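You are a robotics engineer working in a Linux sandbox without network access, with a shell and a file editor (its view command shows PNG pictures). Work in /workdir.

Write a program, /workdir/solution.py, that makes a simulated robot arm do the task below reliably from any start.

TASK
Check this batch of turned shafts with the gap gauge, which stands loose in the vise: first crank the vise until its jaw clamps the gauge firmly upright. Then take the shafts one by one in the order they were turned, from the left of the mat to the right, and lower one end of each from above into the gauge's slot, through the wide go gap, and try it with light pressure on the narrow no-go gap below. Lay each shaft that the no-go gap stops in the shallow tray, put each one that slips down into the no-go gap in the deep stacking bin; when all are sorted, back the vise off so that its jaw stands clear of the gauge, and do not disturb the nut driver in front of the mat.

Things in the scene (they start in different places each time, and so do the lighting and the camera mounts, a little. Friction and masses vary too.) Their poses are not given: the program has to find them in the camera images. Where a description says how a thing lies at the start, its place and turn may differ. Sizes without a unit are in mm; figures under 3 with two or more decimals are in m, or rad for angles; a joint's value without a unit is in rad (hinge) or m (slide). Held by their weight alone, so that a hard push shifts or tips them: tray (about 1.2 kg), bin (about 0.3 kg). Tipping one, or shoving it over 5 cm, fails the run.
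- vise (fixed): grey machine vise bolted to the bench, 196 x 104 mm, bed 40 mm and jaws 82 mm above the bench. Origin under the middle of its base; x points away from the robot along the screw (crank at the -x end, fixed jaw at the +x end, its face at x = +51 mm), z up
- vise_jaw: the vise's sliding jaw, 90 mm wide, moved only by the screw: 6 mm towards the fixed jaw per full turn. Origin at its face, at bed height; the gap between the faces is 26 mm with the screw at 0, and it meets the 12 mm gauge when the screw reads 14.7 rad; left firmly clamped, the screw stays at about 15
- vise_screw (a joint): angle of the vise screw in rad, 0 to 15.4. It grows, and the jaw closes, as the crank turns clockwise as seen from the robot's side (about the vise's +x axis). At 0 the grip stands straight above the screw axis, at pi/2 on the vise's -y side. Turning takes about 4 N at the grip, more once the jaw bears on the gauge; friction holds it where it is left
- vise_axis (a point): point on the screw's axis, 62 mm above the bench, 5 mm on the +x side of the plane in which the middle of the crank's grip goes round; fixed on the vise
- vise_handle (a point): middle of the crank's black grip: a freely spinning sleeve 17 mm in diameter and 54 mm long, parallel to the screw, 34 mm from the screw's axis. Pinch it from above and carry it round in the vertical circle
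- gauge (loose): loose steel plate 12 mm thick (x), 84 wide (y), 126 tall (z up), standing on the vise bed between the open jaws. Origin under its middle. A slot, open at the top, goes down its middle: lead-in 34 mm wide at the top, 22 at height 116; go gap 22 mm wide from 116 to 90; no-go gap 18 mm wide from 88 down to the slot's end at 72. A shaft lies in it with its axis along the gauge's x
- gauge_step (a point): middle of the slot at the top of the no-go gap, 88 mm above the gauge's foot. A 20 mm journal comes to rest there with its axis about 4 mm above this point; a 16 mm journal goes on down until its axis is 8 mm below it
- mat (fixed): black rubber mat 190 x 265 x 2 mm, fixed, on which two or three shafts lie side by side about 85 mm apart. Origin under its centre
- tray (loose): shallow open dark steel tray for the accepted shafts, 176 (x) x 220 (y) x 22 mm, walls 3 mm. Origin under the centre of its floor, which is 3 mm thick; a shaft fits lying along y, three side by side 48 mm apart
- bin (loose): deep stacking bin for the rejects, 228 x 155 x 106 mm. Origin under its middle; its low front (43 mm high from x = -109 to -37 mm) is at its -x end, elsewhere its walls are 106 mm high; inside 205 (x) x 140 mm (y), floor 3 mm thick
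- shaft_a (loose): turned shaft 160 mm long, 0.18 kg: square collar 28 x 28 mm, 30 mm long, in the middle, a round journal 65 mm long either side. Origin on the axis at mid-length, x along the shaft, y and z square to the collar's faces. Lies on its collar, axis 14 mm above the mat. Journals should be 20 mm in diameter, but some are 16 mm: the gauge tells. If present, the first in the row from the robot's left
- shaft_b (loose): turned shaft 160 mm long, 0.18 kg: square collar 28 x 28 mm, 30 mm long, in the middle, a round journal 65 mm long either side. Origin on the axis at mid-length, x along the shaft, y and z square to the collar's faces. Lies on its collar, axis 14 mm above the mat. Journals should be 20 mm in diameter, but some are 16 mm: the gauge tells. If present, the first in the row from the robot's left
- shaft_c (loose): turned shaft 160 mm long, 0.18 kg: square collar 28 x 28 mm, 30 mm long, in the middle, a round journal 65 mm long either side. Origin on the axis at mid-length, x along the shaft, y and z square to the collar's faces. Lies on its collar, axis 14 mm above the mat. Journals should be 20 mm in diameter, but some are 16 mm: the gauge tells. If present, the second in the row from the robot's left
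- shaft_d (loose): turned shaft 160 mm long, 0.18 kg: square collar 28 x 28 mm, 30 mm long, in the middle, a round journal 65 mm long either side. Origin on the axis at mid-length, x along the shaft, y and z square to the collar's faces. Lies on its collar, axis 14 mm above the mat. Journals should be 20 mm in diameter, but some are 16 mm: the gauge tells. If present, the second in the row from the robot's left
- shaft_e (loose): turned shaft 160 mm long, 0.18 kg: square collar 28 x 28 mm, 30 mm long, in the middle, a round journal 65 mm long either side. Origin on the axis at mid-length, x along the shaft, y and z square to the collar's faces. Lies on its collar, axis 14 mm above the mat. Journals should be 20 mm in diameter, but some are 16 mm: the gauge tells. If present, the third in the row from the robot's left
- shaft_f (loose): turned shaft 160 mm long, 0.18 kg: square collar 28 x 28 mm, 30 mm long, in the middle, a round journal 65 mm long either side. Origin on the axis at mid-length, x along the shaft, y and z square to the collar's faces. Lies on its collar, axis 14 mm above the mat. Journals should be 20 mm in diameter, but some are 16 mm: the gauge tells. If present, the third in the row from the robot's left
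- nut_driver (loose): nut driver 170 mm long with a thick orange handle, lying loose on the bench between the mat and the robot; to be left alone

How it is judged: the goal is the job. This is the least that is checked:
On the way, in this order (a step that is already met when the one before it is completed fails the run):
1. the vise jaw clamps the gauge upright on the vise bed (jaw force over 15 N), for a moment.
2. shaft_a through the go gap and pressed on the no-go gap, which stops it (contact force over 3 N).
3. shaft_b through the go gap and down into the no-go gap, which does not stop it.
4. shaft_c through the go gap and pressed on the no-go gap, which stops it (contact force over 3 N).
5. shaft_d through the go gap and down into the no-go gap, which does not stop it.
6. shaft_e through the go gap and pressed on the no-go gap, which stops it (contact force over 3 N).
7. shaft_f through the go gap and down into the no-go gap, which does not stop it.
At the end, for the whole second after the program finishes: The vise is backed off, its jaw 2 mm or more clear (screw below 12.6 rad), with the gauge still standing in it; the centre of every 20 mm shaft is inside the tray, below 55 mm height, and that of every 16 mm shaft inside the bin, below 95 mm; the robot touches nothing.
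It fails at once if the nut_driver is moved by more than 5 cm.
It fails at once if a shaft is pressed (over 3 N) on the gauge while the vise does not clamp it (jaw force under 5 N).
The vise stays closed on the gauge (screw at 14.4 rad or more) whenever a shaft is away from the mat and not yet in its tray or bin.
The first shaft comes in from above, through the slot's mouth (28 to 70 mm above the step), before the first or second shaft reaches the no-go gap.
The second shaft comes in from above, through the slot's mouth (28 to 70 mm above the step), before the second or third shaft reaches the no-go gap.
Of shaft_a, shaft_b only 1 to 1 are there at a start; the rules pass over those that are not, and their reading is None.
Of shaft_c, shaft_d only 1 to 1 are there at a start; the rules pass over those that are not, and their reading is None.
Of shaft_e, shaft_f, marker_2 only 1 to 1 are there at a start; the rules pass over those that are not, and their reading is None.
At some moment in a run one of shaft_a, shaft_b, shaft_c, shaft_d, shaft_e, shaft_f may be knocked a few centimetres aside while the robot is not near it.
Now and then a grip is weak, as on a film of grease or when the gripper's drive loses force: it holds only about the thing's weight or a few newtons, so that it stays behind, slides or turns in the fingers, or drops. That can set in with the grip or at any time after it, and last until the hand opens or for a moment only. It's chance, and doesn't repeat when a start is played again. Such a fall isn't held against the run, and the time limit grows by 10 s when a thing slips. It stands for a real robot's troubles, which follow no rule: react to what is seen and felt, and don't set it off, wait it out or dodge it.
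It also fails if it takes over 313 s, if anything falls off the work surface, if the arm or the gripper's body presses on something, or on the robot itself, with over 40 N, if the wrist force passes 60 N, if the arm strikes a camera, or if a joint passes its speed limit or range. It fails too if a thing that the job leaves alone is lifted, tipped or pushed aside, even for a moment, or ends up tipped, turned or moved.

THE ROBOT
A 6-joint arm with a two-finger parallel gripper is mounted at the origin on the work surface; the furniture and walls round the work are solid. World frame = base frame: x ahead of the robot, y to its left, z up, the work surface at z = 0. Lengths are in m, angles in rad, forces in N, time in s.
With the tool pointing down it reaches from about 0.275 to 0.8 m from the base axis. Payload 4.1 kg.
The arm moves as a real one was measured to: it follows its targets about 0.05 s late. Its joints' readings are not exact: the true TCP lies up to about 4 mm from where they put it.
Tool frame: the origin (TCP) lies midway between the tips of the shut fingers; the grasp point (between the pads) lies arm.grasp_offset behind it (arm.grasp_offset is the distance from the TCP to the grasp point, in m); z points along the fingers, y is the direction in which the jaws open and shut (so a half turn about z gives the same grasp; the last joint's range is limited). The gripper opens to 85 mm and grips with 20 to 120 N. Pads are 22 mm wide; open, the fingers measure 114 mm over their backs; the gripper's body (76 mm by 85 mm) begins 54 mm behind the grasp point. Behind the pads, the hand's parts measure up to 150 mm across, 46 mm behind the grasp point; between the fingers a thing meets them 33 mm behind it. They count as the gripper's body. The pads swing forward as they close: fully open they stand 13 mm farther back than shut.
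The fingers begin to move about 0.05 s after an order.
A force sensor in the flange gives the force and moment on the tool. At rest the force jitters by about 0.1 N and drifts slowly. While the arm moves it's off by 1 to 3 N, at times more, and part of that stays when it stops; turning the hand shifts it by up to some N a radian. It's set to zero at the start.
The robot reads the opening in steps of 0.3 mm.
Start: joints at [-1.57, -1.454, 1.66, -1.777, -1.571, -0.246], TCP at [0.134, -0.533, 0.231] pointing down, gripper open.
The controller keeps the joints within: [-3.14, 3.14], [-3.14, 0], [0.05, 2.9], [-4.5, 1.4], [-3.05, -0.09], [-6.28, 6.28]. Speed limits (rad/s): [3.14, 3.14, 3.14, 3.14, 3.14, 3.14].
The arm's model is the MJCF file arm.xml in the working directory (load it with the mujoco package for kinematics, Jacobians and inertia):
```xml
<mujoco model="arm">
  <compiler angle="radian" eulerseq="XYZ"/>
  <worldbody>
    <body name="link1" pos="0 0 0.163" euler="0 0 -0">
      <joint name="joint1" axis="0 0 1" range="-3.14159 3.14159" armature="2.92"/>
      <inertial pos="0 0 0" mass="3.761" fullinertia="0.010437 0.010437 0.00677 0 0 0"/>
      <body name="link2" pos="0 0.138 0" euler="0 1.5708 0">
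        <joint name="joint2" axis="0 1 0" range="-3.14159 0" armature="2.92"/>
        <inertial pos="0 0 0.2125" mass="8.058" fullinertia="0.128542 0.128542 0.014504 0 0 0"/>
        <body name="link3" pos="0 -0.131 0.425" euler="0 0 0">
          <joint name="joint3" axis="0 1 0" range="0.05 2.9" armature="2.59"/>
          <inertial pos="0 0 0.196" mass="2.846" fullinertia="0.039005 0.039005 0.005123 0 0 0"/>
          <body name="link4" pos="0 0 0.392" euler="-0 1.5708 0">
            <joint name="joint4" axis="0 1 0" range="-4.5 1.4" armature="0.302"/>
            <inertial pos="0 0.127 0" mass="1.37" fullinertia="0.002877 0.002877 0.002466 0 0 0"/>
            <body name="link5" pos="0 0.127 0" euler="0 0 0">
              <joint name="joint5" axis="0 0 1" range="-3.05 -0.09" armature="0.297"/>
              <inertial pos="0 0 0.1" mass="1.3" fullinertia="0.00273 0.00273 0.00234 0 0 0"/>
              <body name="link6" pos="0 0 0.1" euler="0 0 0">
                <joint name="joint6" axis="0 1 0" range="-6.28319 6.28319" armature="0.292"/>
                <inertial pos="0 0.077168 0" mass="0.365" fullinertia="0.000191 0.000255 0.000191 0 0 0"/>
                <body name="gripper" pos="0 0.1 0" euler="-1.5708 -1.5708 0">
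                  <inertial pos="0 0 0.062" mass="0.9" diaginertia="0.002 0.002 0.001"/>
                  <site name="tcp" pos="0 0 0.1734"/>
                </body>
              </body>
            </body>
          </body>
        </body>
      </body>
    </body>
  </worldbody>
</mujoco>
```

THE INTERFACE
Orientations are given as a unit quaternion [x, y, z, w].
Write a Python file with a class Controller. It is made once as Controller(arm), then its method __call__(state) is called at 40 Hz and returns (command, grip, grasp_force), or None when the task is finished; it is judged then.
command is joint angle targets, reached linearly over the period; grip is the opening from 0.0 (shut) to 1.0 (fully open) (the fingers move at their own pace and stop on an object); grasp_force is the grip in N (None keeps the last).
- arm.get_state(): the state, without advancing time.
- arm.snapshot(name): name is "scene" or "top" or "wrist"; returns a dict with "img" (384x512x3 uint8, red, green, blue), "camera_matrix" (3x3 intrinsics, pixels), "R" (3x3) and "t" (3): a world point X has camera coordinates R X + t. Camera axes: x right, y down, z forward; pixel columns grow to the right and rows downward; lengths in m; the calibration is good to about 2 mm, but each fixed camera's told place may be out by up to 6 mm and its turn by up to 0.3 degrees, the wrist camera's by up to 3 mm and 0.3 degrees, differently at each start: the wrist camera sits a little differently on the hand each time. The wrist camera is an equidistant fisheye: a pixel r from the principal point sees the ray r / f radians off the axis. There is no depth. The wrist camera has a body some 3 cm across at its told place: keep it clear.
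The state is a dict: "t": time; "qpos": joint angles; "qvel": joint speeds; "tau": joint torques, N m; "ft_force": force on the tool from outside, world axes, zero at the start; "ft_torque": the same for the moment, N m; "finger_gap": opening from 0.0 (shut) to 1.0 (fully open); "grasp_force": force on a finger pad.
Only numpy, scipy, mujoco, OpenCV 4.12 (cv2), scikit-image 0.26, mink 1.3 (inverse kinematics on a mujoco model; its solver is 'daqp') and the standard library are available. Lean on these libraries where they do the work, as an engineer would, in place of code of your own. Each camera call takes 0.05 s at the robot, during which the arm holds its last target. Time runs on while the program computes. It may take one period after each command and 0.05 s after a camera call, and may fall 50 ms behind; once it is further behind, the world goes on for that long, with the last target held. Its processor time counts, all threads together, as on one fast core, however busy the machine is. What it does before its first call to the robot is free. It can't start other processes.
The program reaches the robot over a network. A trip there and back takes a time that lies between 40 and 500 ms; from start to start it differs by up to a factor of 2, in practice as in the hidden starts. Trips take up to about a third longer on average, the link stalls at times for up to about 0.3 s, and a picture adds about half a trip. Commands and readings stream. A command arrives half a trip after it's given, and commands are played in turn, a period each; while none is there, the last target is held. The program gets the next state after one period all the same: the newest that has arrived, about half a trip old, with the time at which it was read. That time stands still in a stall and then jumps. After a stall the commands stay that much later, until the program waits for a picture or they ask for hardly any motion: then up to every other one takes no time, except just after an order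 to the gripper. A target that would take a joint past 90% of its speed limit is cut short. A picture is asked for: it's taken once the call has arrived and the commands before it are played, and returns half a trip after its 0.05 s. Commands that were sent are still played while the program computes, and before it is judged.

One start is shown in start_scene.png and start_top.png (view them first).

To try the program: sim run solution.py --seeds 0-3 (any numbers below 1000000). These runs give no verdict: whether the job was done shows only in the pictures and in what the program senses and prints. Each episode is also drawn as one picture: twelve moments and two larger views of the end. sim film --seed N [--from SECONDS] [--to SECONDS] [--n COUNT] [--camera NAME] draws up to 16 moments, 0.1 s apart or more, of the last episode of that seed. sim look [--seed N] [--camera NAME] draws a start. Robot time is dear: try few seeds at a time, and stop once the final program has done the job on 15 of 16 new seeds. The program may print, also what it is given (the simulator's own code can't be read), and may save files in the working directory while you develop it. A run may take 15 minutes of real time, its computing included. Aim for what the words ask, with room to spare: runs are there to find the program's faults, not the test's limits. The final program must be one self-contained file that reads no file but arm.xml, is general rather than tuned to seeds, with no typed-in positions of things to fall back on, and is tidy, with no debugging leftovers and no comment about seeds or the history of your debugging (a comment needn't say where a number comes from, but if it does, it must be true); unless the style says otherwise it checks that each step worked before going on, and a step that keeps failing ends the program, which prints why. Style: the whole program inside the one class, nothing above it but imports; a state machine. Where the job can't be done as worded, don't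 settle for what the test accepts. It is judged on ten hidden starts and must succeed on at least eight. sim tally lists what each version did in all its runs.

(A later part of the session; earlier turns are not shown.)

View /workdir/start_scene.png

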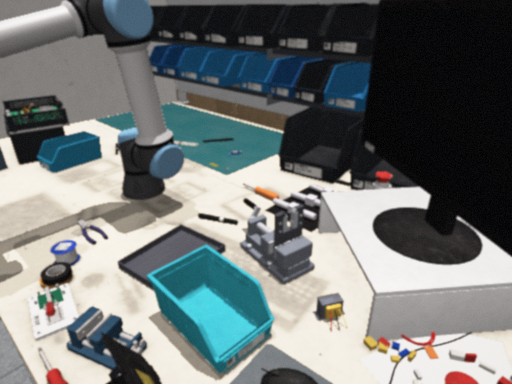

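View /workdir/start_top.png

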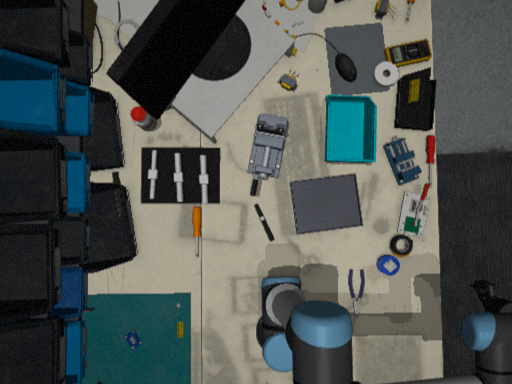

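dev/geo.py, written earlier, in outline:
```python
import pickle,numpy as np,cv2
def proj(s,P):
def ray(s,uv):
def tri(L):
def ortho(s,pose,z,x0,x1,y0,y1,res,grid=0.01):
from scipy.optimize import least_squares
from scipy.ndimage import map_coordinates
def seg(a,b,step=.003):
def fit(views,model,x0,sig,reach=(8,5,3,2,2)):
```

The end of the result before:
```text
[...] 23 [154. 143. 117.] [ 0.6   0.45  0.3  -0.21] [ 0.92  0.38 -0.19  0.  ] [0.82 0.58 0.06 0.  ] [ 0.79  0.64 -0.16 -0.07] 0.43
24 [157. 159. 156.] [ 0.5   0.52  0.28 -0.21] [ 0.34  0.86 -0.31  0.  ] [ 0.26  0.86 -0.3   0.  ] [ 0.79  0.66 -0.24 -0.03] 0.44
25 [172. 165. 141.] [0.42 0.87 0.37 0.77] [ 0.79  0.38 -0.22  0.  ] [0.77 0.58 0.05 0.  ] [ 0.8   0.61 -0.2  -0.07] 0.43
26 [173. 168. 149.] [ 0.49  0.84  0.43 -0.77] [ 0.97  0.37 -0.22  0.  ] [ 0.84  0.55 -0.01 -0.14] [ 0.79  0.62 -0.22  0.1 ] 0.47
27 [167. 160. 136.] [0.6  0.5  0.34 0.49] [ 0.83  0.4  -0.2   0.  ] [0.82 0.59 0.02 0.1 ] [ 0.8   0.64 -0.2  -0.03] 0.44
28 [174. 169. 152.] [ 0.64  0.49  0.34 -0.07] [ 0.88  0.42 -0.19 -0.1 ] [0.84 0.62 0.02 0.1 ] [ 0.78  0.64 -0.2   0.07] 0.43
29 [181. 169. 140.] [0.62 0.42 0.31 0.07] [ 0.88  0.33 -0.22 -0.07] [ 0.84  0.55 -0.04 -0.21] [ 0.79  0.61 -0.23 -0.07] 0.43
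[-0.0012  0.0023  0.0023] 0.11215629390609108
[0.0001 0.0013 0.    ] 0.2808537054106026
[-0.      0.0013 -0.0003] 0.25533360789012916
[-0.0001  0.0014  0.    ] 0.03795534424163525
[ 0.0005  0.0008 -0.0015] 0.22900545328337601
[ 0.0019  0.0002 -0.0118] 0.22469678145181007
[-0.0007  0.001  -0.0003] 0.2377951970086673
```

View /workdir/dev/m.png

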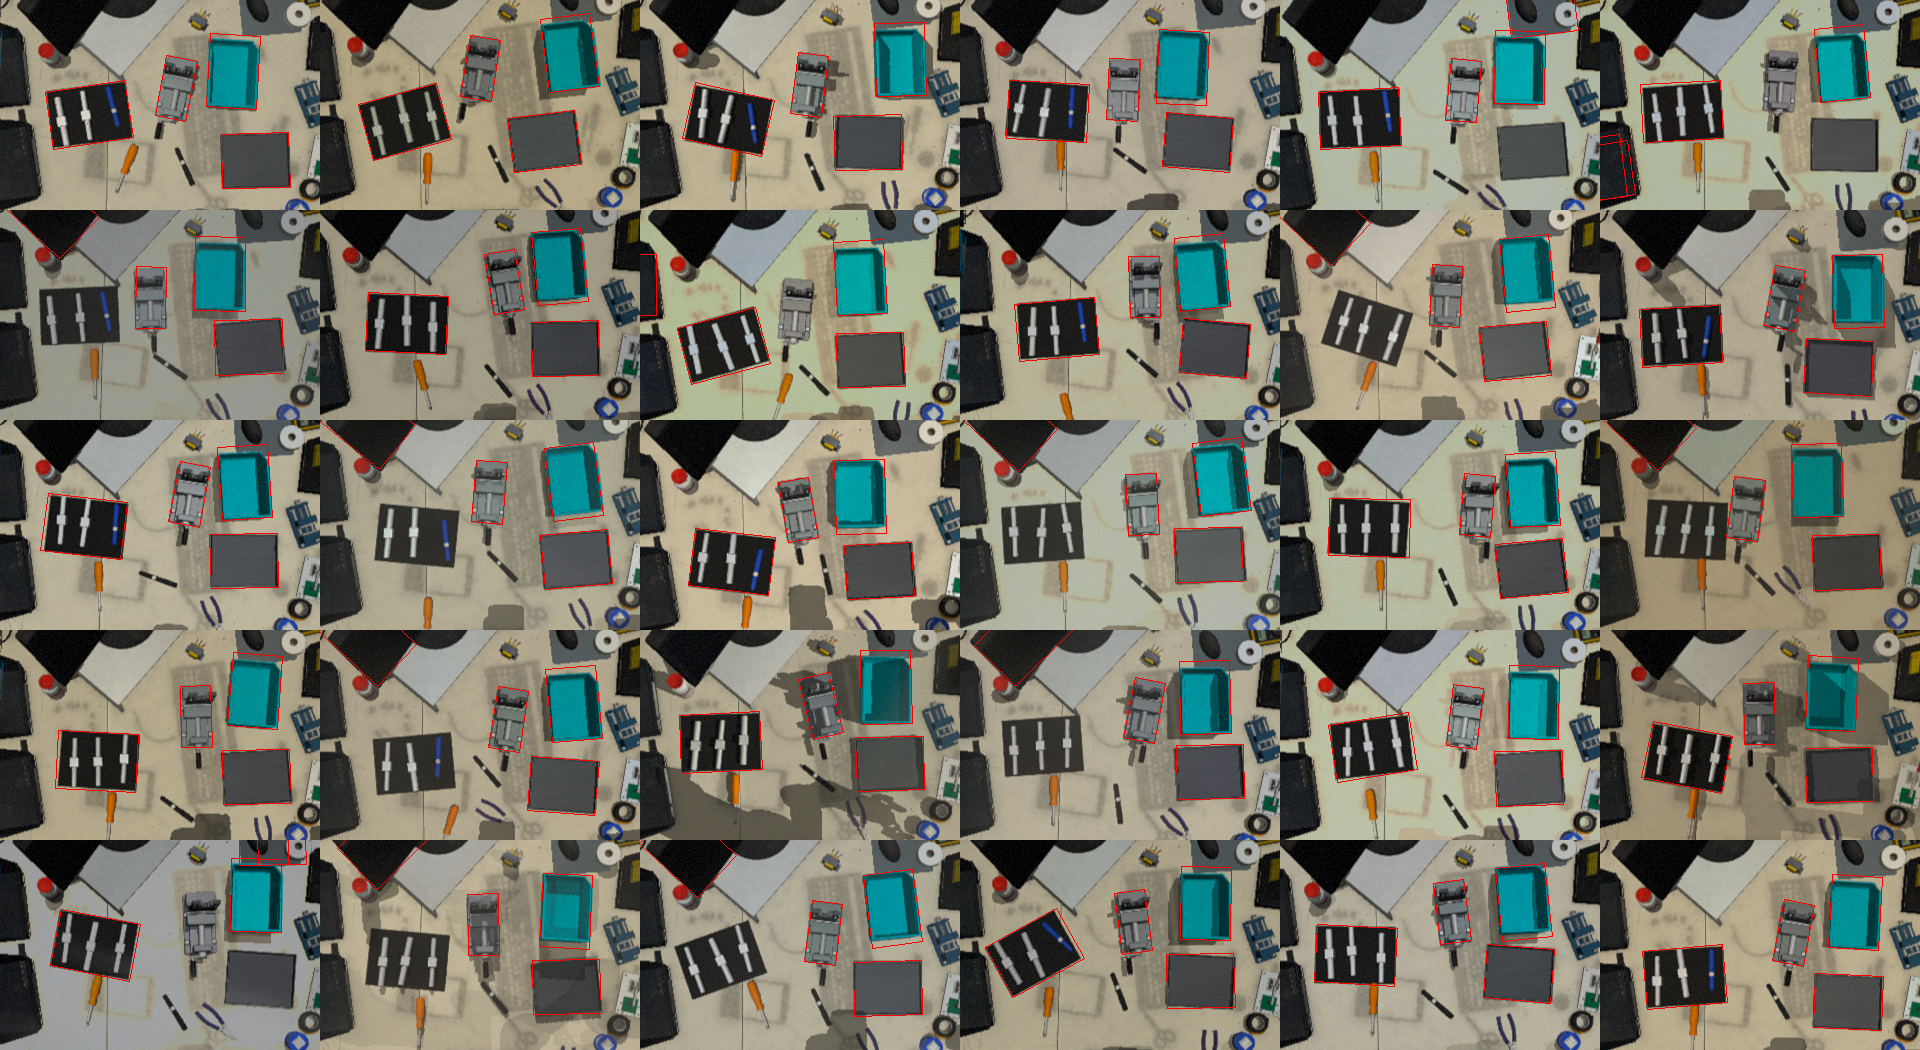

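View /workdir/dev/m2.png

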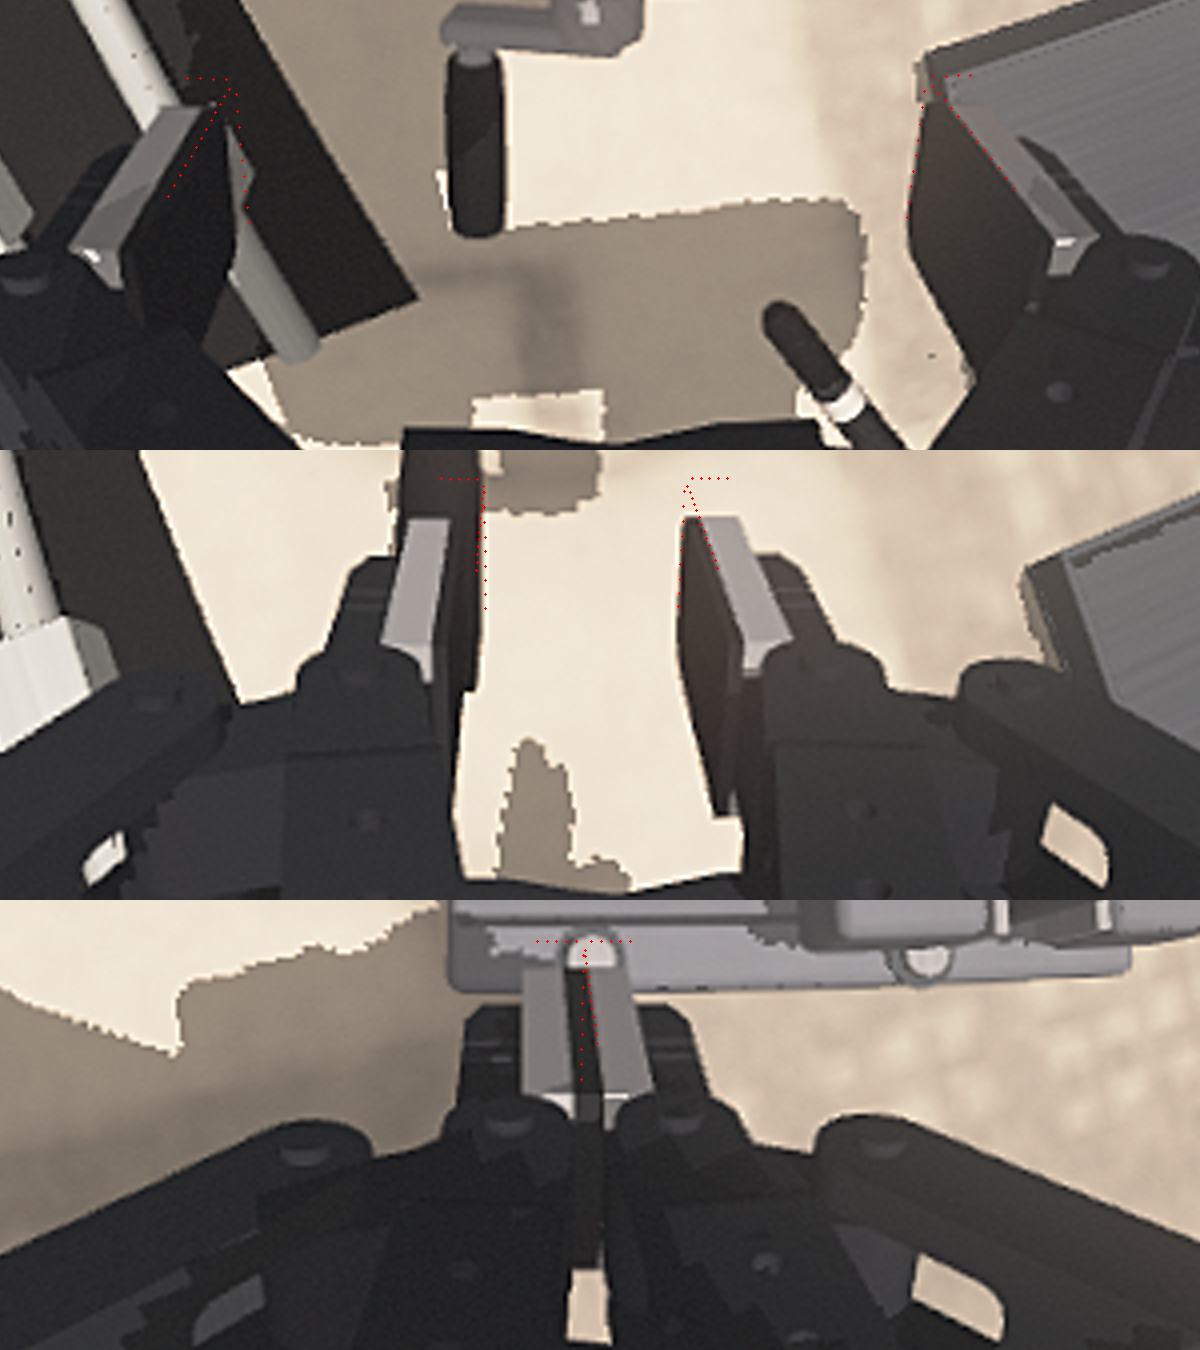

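```bash
cd /workdir; for s in $(seq 30 59); do f=$(sim look --seed $s --camera top | awk '{print $2}'); mv $f dev/tops/$s.png; done
cat > dev/b.py <<'E'
from geo import *
import time
sh,log=pickle.load(open('dev/p1.pkl','rb'))
res=.003
g=np.arange(-.56,.56,res)
def plan(v,z,a):
    X,Y=np.meshgrid(g[:-40],g,indexing='ij');X=X*.75/1+0
    return
def grid(a):
    U,V=np.meshgrid(np.arange(-.42,.42,res),np.arange(-.6,.6,res),indexing='ij');c,n=np.cos(a),np.sin(a)
    return .5+c*U-n*V,n*U+c*V
def box(m,x0,x1,y0,y1):
    w,h=max(round((y1-y0)/res),1),max(round((x1-x0)/res),1)
    b=cv2.blur(m,(w,h));M=np.float32([[1,0,round(y0/res)+w//2],[0,1,round(x0/res)+h//2]])
    return cv2.warpAffine(b,M,m.shape[::-1],flags=cv2.WARP_INVERSE_MAP|cv2.INTER_NEAREST)
def outline(L,l,w):
    gx=np.clip((np.roll(L,-1,0)-np.roll(L,1,0))*4,-1,1);gy=np.clip((np.roll(L,-1,1)-np.roll(L,1,1))*4,-1,1)
    S=[box(gx,l/2,l/2,-w/2,w/2),-box(gx,-l/2,-l/2,-w/2,w/2),box(gy,-l/2,l/2,w/2,w/2),-box(gy,-l/2,l/2,-w/2,-w/2)]
    return (np.mean(S,0)+np.min(S,0))/2
T=np.ones((80,44),'f')
def rect(x0,x1,w,val): T[round(x0/res)+40:round(x1/res)+40,22-round(w/res):22+round(w/res)]=val
rect(-.098,.094,.049,.55);rect(.032,.056,.043,.15);rect(-.11,-.01,.007,.8)
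out=[]
for sd in range(60):
    v=dict(sh[0]);v['img']=cv2.imread('dev/tops/%d.png'%sd)[...,::-1].copy();t=time.time()
    F=v['img'].astype('f');L=np.log(F.mean(2)+10);teal=np.clip((F[...,1]-F[...,0])/(F[...,1]+20),0,1)
    im=v['img'][...,::-1].copy();r=[];taken=[]
    for nm,z,size,ch in (('bin',.09,(.215,.155),-teal),('mat',0,(.19,.265),L),('tray',.02,(.176,.22),L),('vise',.06,(.196,.098),F.mean(2))):
        best=(-9,)
        for a in np.radians(np.arange(-39,40,3)):
            X,Y=grid(a);uv=proj(v,np.stack([X,Y,X*0+z],-1)).astype('f');I=cv2.remap(ch,uv,None,cv2.INTER_LINEAR)
            if nm=='vise': s=cv2.matchTemplate(cv2.copyMakeBorder(I,40,39,22,21,cv2.BORDER_REPLICATE),T,cv2.TM_CCOEFF_NORMED)
            elif nm=='bin': s=box(I,-.13,.13,-.1,.1)*1.5-2.5*box(I,-.107,.107,-.077,.077)
            else: s=outline(I,*size)
            rr=np.hypot(X,Y);s[(rr>.75)|(rr<.3)|(X<.2)]=-9
            for b in taken: s[np.hypot(X-b[1],Y-b[2])<.125]=-9
            j=np.unravel_index(s.argmax(),s.shape)
            if s[j]>best[0]: best=(s[j],X[j],Y[j],a)
        b=best;taken.append(b);r.append(np.round(b,2))
        c,n=np.cos(b[3]),np.sin(b[3]);P=np.array([[b[1]+c*i*size[0]/2-n*j*size[1]/2,b[2]+n*i*size[0]/2+c*j*size[1]/2,z] for i,j in ((1,1),(1,-1),(-1,-1),(-1,1))])
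        cv2.polylines(im,[proj(v,P).round().astype(int)],True,(0,0,255))
    print(sd,*r,round(time.time()-t,2));out.append(im[60:270,100:420])
cv2.imwrite('dev/m.png',np.vstack([np.hstack(out[i:i+6]) for i in range(0,60,6)]))
E
python dev/b.py
```

View /workdir/dev/m.png

```text
0 [ 1.29  0.61 -0.16 -0.05] [0.99 0.49 0.3  0.1 ] [ 1.    0.33 -0.24  0.  ] [ 0.61  0.57  0.01 -0.21] 0.88
1 [ 1.23  0.66 -0.21  0.1 ] [1.   0.47 0.31 0.26] [ 1.    0.4  -0.14  0.1 ] [ 0.74  0.64  0.06 -0.16] 0.91
2 [ 1.24  0.64 -0.24  0.05] [ 0.96  0.47  0.3  -0.21] [ 0.98  0.39 -0.16 -0.05] [ 0.58  0.58  0.03 -0.1 ] 0.86
3 [ 1.28  0.64 -0.13 -0.05] [ 0.98  0.5   0.3  -0.1 ] [ 0.99  0.39 -0.19 -0.1 ] [ 0.69  0.57  0.05 -0.05] 0.84
4 [ 1.27  0.62 -0.18  0.  ] [0.99 0.48 0.33 0.  ] [ 1.    0.36 -0.23  0.05] [ 0.58  0.56 -0.01 -0.21] 0.91
5 [ 1.22  0.63 -0.19  0.05] [0.83 0.5  0.32 0.05] [ 0.99  0.38 -0.21 -0.05] [ 0.69  0.6  -0.   -0.1 ] 0.96
6 [ 1.16  0.63 -0.12 -0.05] [0.73 0.52 0.33 0.05] [ 0.98  0.41 -0.23  0.1 ] [0.78 0.57 0.1  0.05] 0.93
7 [ 1.22  0.67 -0.18  0.05] [ 0.99  0.49  0.3  -0.05] [ 1.    0.4  -0.21  0.  ] [ 0.57  0.52 -0.39  0.31] 0.93
8 [ 1.26  0.62 -0.12  0.05] [0.99 0.43 0.32 0.26] [ 0.99  0.37 -0.16  0.05] [ 0.75  0.54  0.08 -0.1 ] 0.91
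9 [ 1.25  0.63 -0.19  0.1 ] [0.97 0.48 0.27 0.05] [ 0.96  0.41 -0.24 -0.1 ] [ 0.67  0.61 -0.02  0.  ] 0.9
10 [ 1.24  0.65 -0.2   0.05] [ 0.84  0.48  0.3  -0.31] [ 0.97  0.4  -0.18  0.1 ] [ 0.73  0.58  0.04 -0.05] 0.9
11 [ 1.24  0.59 -0.24  0.  ] [0.99 0.46 0.32 0.05] [ 0.98  0.34 -0.19 -0.05] [ 0.6   0.57 -0.01 -0.16] 0.89
12 [ 1.23  0.63 -0.2   0.05] [ 0.76  0.52  0.31 -0.1 ] [ 0.94  0.4  -0.21  0.  ] [ 0.56  0.48 -0.4   0.26] 0.9
13 [ 1.18  0.65 -0.23  0.1 ] [ 0.99  0.49  0.27 -0.1 ] [ 0.95  0.4  -0.24  0.05] [ 0.65  0.63  0.04 -0.05] 0.89
14 [ 1.28  0.61 -0.12  0.  ] [ 0.97  0.4   0.29 -0.16] [ 1.    0.37 -0.19  0.05] [0.74 0.57 0.07 0.16] 0.89
15 [ 1.18  0.65 -0.25  0.1 ] [0.99 0.5  0.32 0.05] [ 0.88  0.41 -0.22  0.05] [ 0.62  0.58 -0.    0.1 ] 0.91
16 [ 1.24  0.61 -0.22  0.05] [ 0.7   0.52  0.3  -0.1 ] [ 0.99  0.37 -0.23  0.1 ] [ 0.56  0.5  -0.41  0.31] 0.89
17 [ 1.14  0.64 -0.11  0.  ] [ 1.    0.51  0.31 -0.05] [ 0.99  0.39 -0.22  0.05] [ 0.67  0.57  0.1  -0.05] 0.9
18 [ 1.25  0.64 -0.23 -0.1 ] [ 0.81  0.44  0.27 -0.1 ] [ 0.99  0.37 -0.25  0.05] [ 0.7   0.58 -0.05  0.  ] 0.91
19 [ 1.22  0.6  -0.23  0.05] [0.74 0.43 0.28 0.05] [ 0.98  0.35 -0.2  -0.1 ] [ 0.7   0.57 -0.03 -0.16] 0.91
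20 [ 1.01  0.65 -0.2   0.  ] [0.91 0.5  0.33 0.  ] [ 0.79  0.42 -0.23  0.  ] [ 0.56  0.23 -0.32 -0.68] 0.97
21 [ 1.19  0.62 -0.2   0.  ] [0.87 0.49 0.32 0.05] [ 0.97  0.39 -0.22  0.05] [ 0.6   0.6  -0.01 -0.1 ] 0.87
22 [ 1.26  0.6  -0.22 -0.05] [0.81 0.48 0.29 0.1 ] [ 0.99  0.37 -0.22  0.05] [ 0.65  0.58 -0.02 -0.16] 0.9
23 [ 1.2   0.63 -0.15 -0.05] [ 0.84  0.45  0.3  -0.16] [ 0.8   0.38 -0.19  0.  ] [ 0.68  0.59  0.06 -0.05] 0.88
24 [ 1.24  0.66 -0.23 -0.05] [ 0.94  0.53  0.28 -0.21] [ 1.    0.4  -0.26 -0.1 ] [ 0.6   0.58 -0.06  0.  ] 0.92
25 [ 1.08  0.62 -0.2  -0.05] [ 0.93  0.47  0.3  -0.1 ] [ 0.83  0.38 -0.21  0.05] [0.77 0.58 0.05 0.05] 0.95
26 [ 1.19  0.63 -0.22  0.1 ] [0.86 0.48 0.33 0.31] [ 0.96  0.37 -0.22  0.  ] [ 0.75  0.56 -0.01 -0.1 ] 0.88
27 [ 1.2   0.63 -0.2   0.  ] [0.73 0.5  0.35 0.47] [ 0.96  0.4  -0.19 -0.1 ] [0.63 0.59 0.02 0.1 ] 0.96
28 [ 1.24  0.65 -0.19  0.05] [ 0.93  0.49  0.34 -0.05] [ 0.99  0.42 -0.19 -0.1 ] [0.63 0.62 0.03 0.16] 0.9
29 [ 1.25  0.6  -0.23 -0.05] [0.94 0.42 0.31 0.05] [ 0.99  0.33 -0.22 -0.05] [ 0.72  0.56 -0.04 -0.21] 0.88
30 [ 1.18  0.62 -0.22  0.05] [ 0.84  0.51  0.33 -0.21] [ 0.93  0.38 -0.24  0.05] [0.6  0.6  0.05 0.05] 0.88
31 [ 1.21  0.62 -0.23 -0.05] [ 0.89  0.42  0.29 -0.1 ] [ 0.98  0.36 -0.18 -0.16] [ 0.53  0.49 -0.39  0.21] 0.95
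32 [ 1.24  0.6  -0.11  0.05] [0.96 0.45 0.32 0.  ] [ 0.98  0.34 -0.21 -0.1 ] [ 0.71  0.54  0.07 -0.1 ] 0.91
33 [ 1.25  0.62 -0.2  -0.05] [ 0.79  0.47  0.3  -0.1 ] [ 0.8   0.35 -0.17  0.05] [ 0.57  0.48 -0.42  0.31] 0.92
34 [ 1.11  0.65 -0.17  0.  ] [0.97 0.49 0.3  0.31] [ 0.99  0.4  -0.19 -0.1 ] [0.67 0.56 0.05 0.1 ] 0.87
35 [ 1.14  0.62 -0.22 -0.05] [0.93 0.47 0.3  0.05] [ 0.97  0.39 -0.22 -0.05] [ 0.68  0.56  0.07 -0.16] 0.87
36 [ 1.15  0.62 -0.21  0.  ] [ 0.94  0.45  0.3  -0.16] [ 0.98  0.37 -0.26  0.  ] [ 0.74  0.59  0.04 -0.1 ] 0.93
37 [ 1.25  0.61 -0.21 -0.1 ] [ 0.97  0.51  0.29 -0.26] [ 0.99  0.34 -0.21 -0.1 ] [ 0.67  0.59  0.05 -0.16] 0.92
38 [ 1.17  0.58 -0.23  0.  ] [ 0.99  0.41  0.28 -0.05] [ 0.97  0.33 -0.23  0.  ] [ 0.64  0.54 -0.01 -0.05] 0.93
39 [ 1.27  0.65 -0.22 -0.05] [ 0.83  0.52  0.28 -0.26] [ 1.    0.38 -0.24 -0.1 ] [ 0.67  0.6  -0.06 -0.05] 0.9
40 [ 1.22  0.61 -0.24 -0.1 ] [ 0.97  0.46  0.28 -0.21] [ 0.9   0.35 -0.25 -0.1 ] [ 0.65  0.58 -0.05 -0.21] 0.86
41 [ 0.88  0.62 -0.2   0.  ] [ 0.95  0.48  0.33 -0.05] [ 0.99  0.38 -0.23  0.05] [ 0.62  0.6  -0.02  0.1 ] 0.88
42 [ 1.13  0.58 -0.21 -0.1 ] [ 0.85  0.45  0.28 -0.21] [ 0.98  0.33 -0.22  0.  ] [ 0.64  0.55  0.01 -0.16] 0.86
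43 [ 1.25  0.64 -0.2   0.  ] [0.89 0.43 0.3  0.21] [ 0.98  0.4  -0.24 -0.05] [ 0.56  0.51 -0.41  0.31] 0.89
44 [ 1.21  0.64 -0.24  0.  ] [ 0.9   0.5   0.3  -0.26] [ 0.94  0.39 -0.16  0.  ] [0.73 0.56 0.06 0.21] 0.91
45 [ 1.22  0.61 -0.23  0.05] [0.95 0.46 0.31 0.  ] [ 0.95  0.36 -0.22  0.  ] [0.67 0.55 0.03 0.16] 0.89
46 [ 1.21  0.64 -0.22  0.05] [0.93 0.47 0.3  0.16] [ 0.99  0.41 -0.22  0.  ] [0.7  0.57 0.03 0.05] 0.88
47 [ 1.26  0.62 -0.21  0.1 ] [0.97 0.51 0.32 0.1 ] [ 0.88  0.4  -0.25  0.05] [ 0.67  0.59 -0.03  0.16] 0.9
48 [ 1.22  0.61 -0.22  0.05] [0.84 0.48 0.31 0.05] [ 0.94  0.38 -0.17 -0.05] [ 0.75  0.54  0.03 -0.21] 0.92
49 [ 1.14  0.59 -0.15 -0.05] [0.96 0.47 0.28 0.21] [ 1.    0.35 -0.23 -0.16] [0.82 0.54 0.07 0.1 ] 0.93
50 [ 1.25  0.63 -0.24  0.1 ] [ 0.79  0.5   0.31 -0.1 ] [ 0.99  0.4  -0.2  -0.1 ] [ 0.53  0.6  -0.02 -0.21] 0.88
51 [ 1.27  0.61 -0.1  -0.05] [0.94 0.53 0.33 0.1 ] [ 1.    0.37 -0.21 -0.1 ] [0.78 0.56 0.09 0.  ] 0.93
52 [ 1.22  0.63 -0.24  0.  ] [0.93 0.46 0.3  0.  ] [ 0.97  0.4  -0.24  0.05] [ 0.57  0.55 -0.03 -0.21] 0.9
53 [ 1.24  0.64 -0.25 -0.05] [0.95 0.42 0.28 0.  ] [ 1.    0.36 -0.24 -0.1 ] [ 0.59  0.59 -0.05 -0.1 ] 0.9
54 [ 1.06  0.6  -0.22 -0.05] [0.8  0.5  0.32 0.  ] [ 0.91  0.35 -0.22 -0.1 ] [ 0.72  0.58  0.02 -0.16] 0.88
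55 [ 1.17  0.64 -0.21  0.1 ] [ 0.95  0.5   0.35 -0.05] [ 0.99  0.38 -0.21  0.05] [ 0.63  0.61 -0.03  0.1 ] 0.91
56 [ 1.24  0.62 -0.13  0.1 ] [0.95 0.46 0.34 0.31] [ 0.89  0.4  -0.19  0.  ] [0.77 0.55 0.09 0.21] 0.85
57 [ 1.24  0.6  -0.23 -0.05] [0.83 0.41 0.27 0.16] [ 0.99  0.34 -0.21  0.  ] [ 0.75  0.54 -0.01  0.1 ] 0.91
58 [ 1.02  0.62 -0.16  0.  ] [ 0.94  0.52  0.34 -0.26] [ 0.97  0.37 -0.2   0.  ] [ 0.61  0.57  0.03 -0.1 ] 0.91
59 [ 1.25  0.61 -0.11  0.  ] [ 0.83  0.5   0.33 -0.1 ] [ 0.98  0.37 -0.21  0.  ] [ 0.84  0.53  0.12 -0.05] 0.91
```

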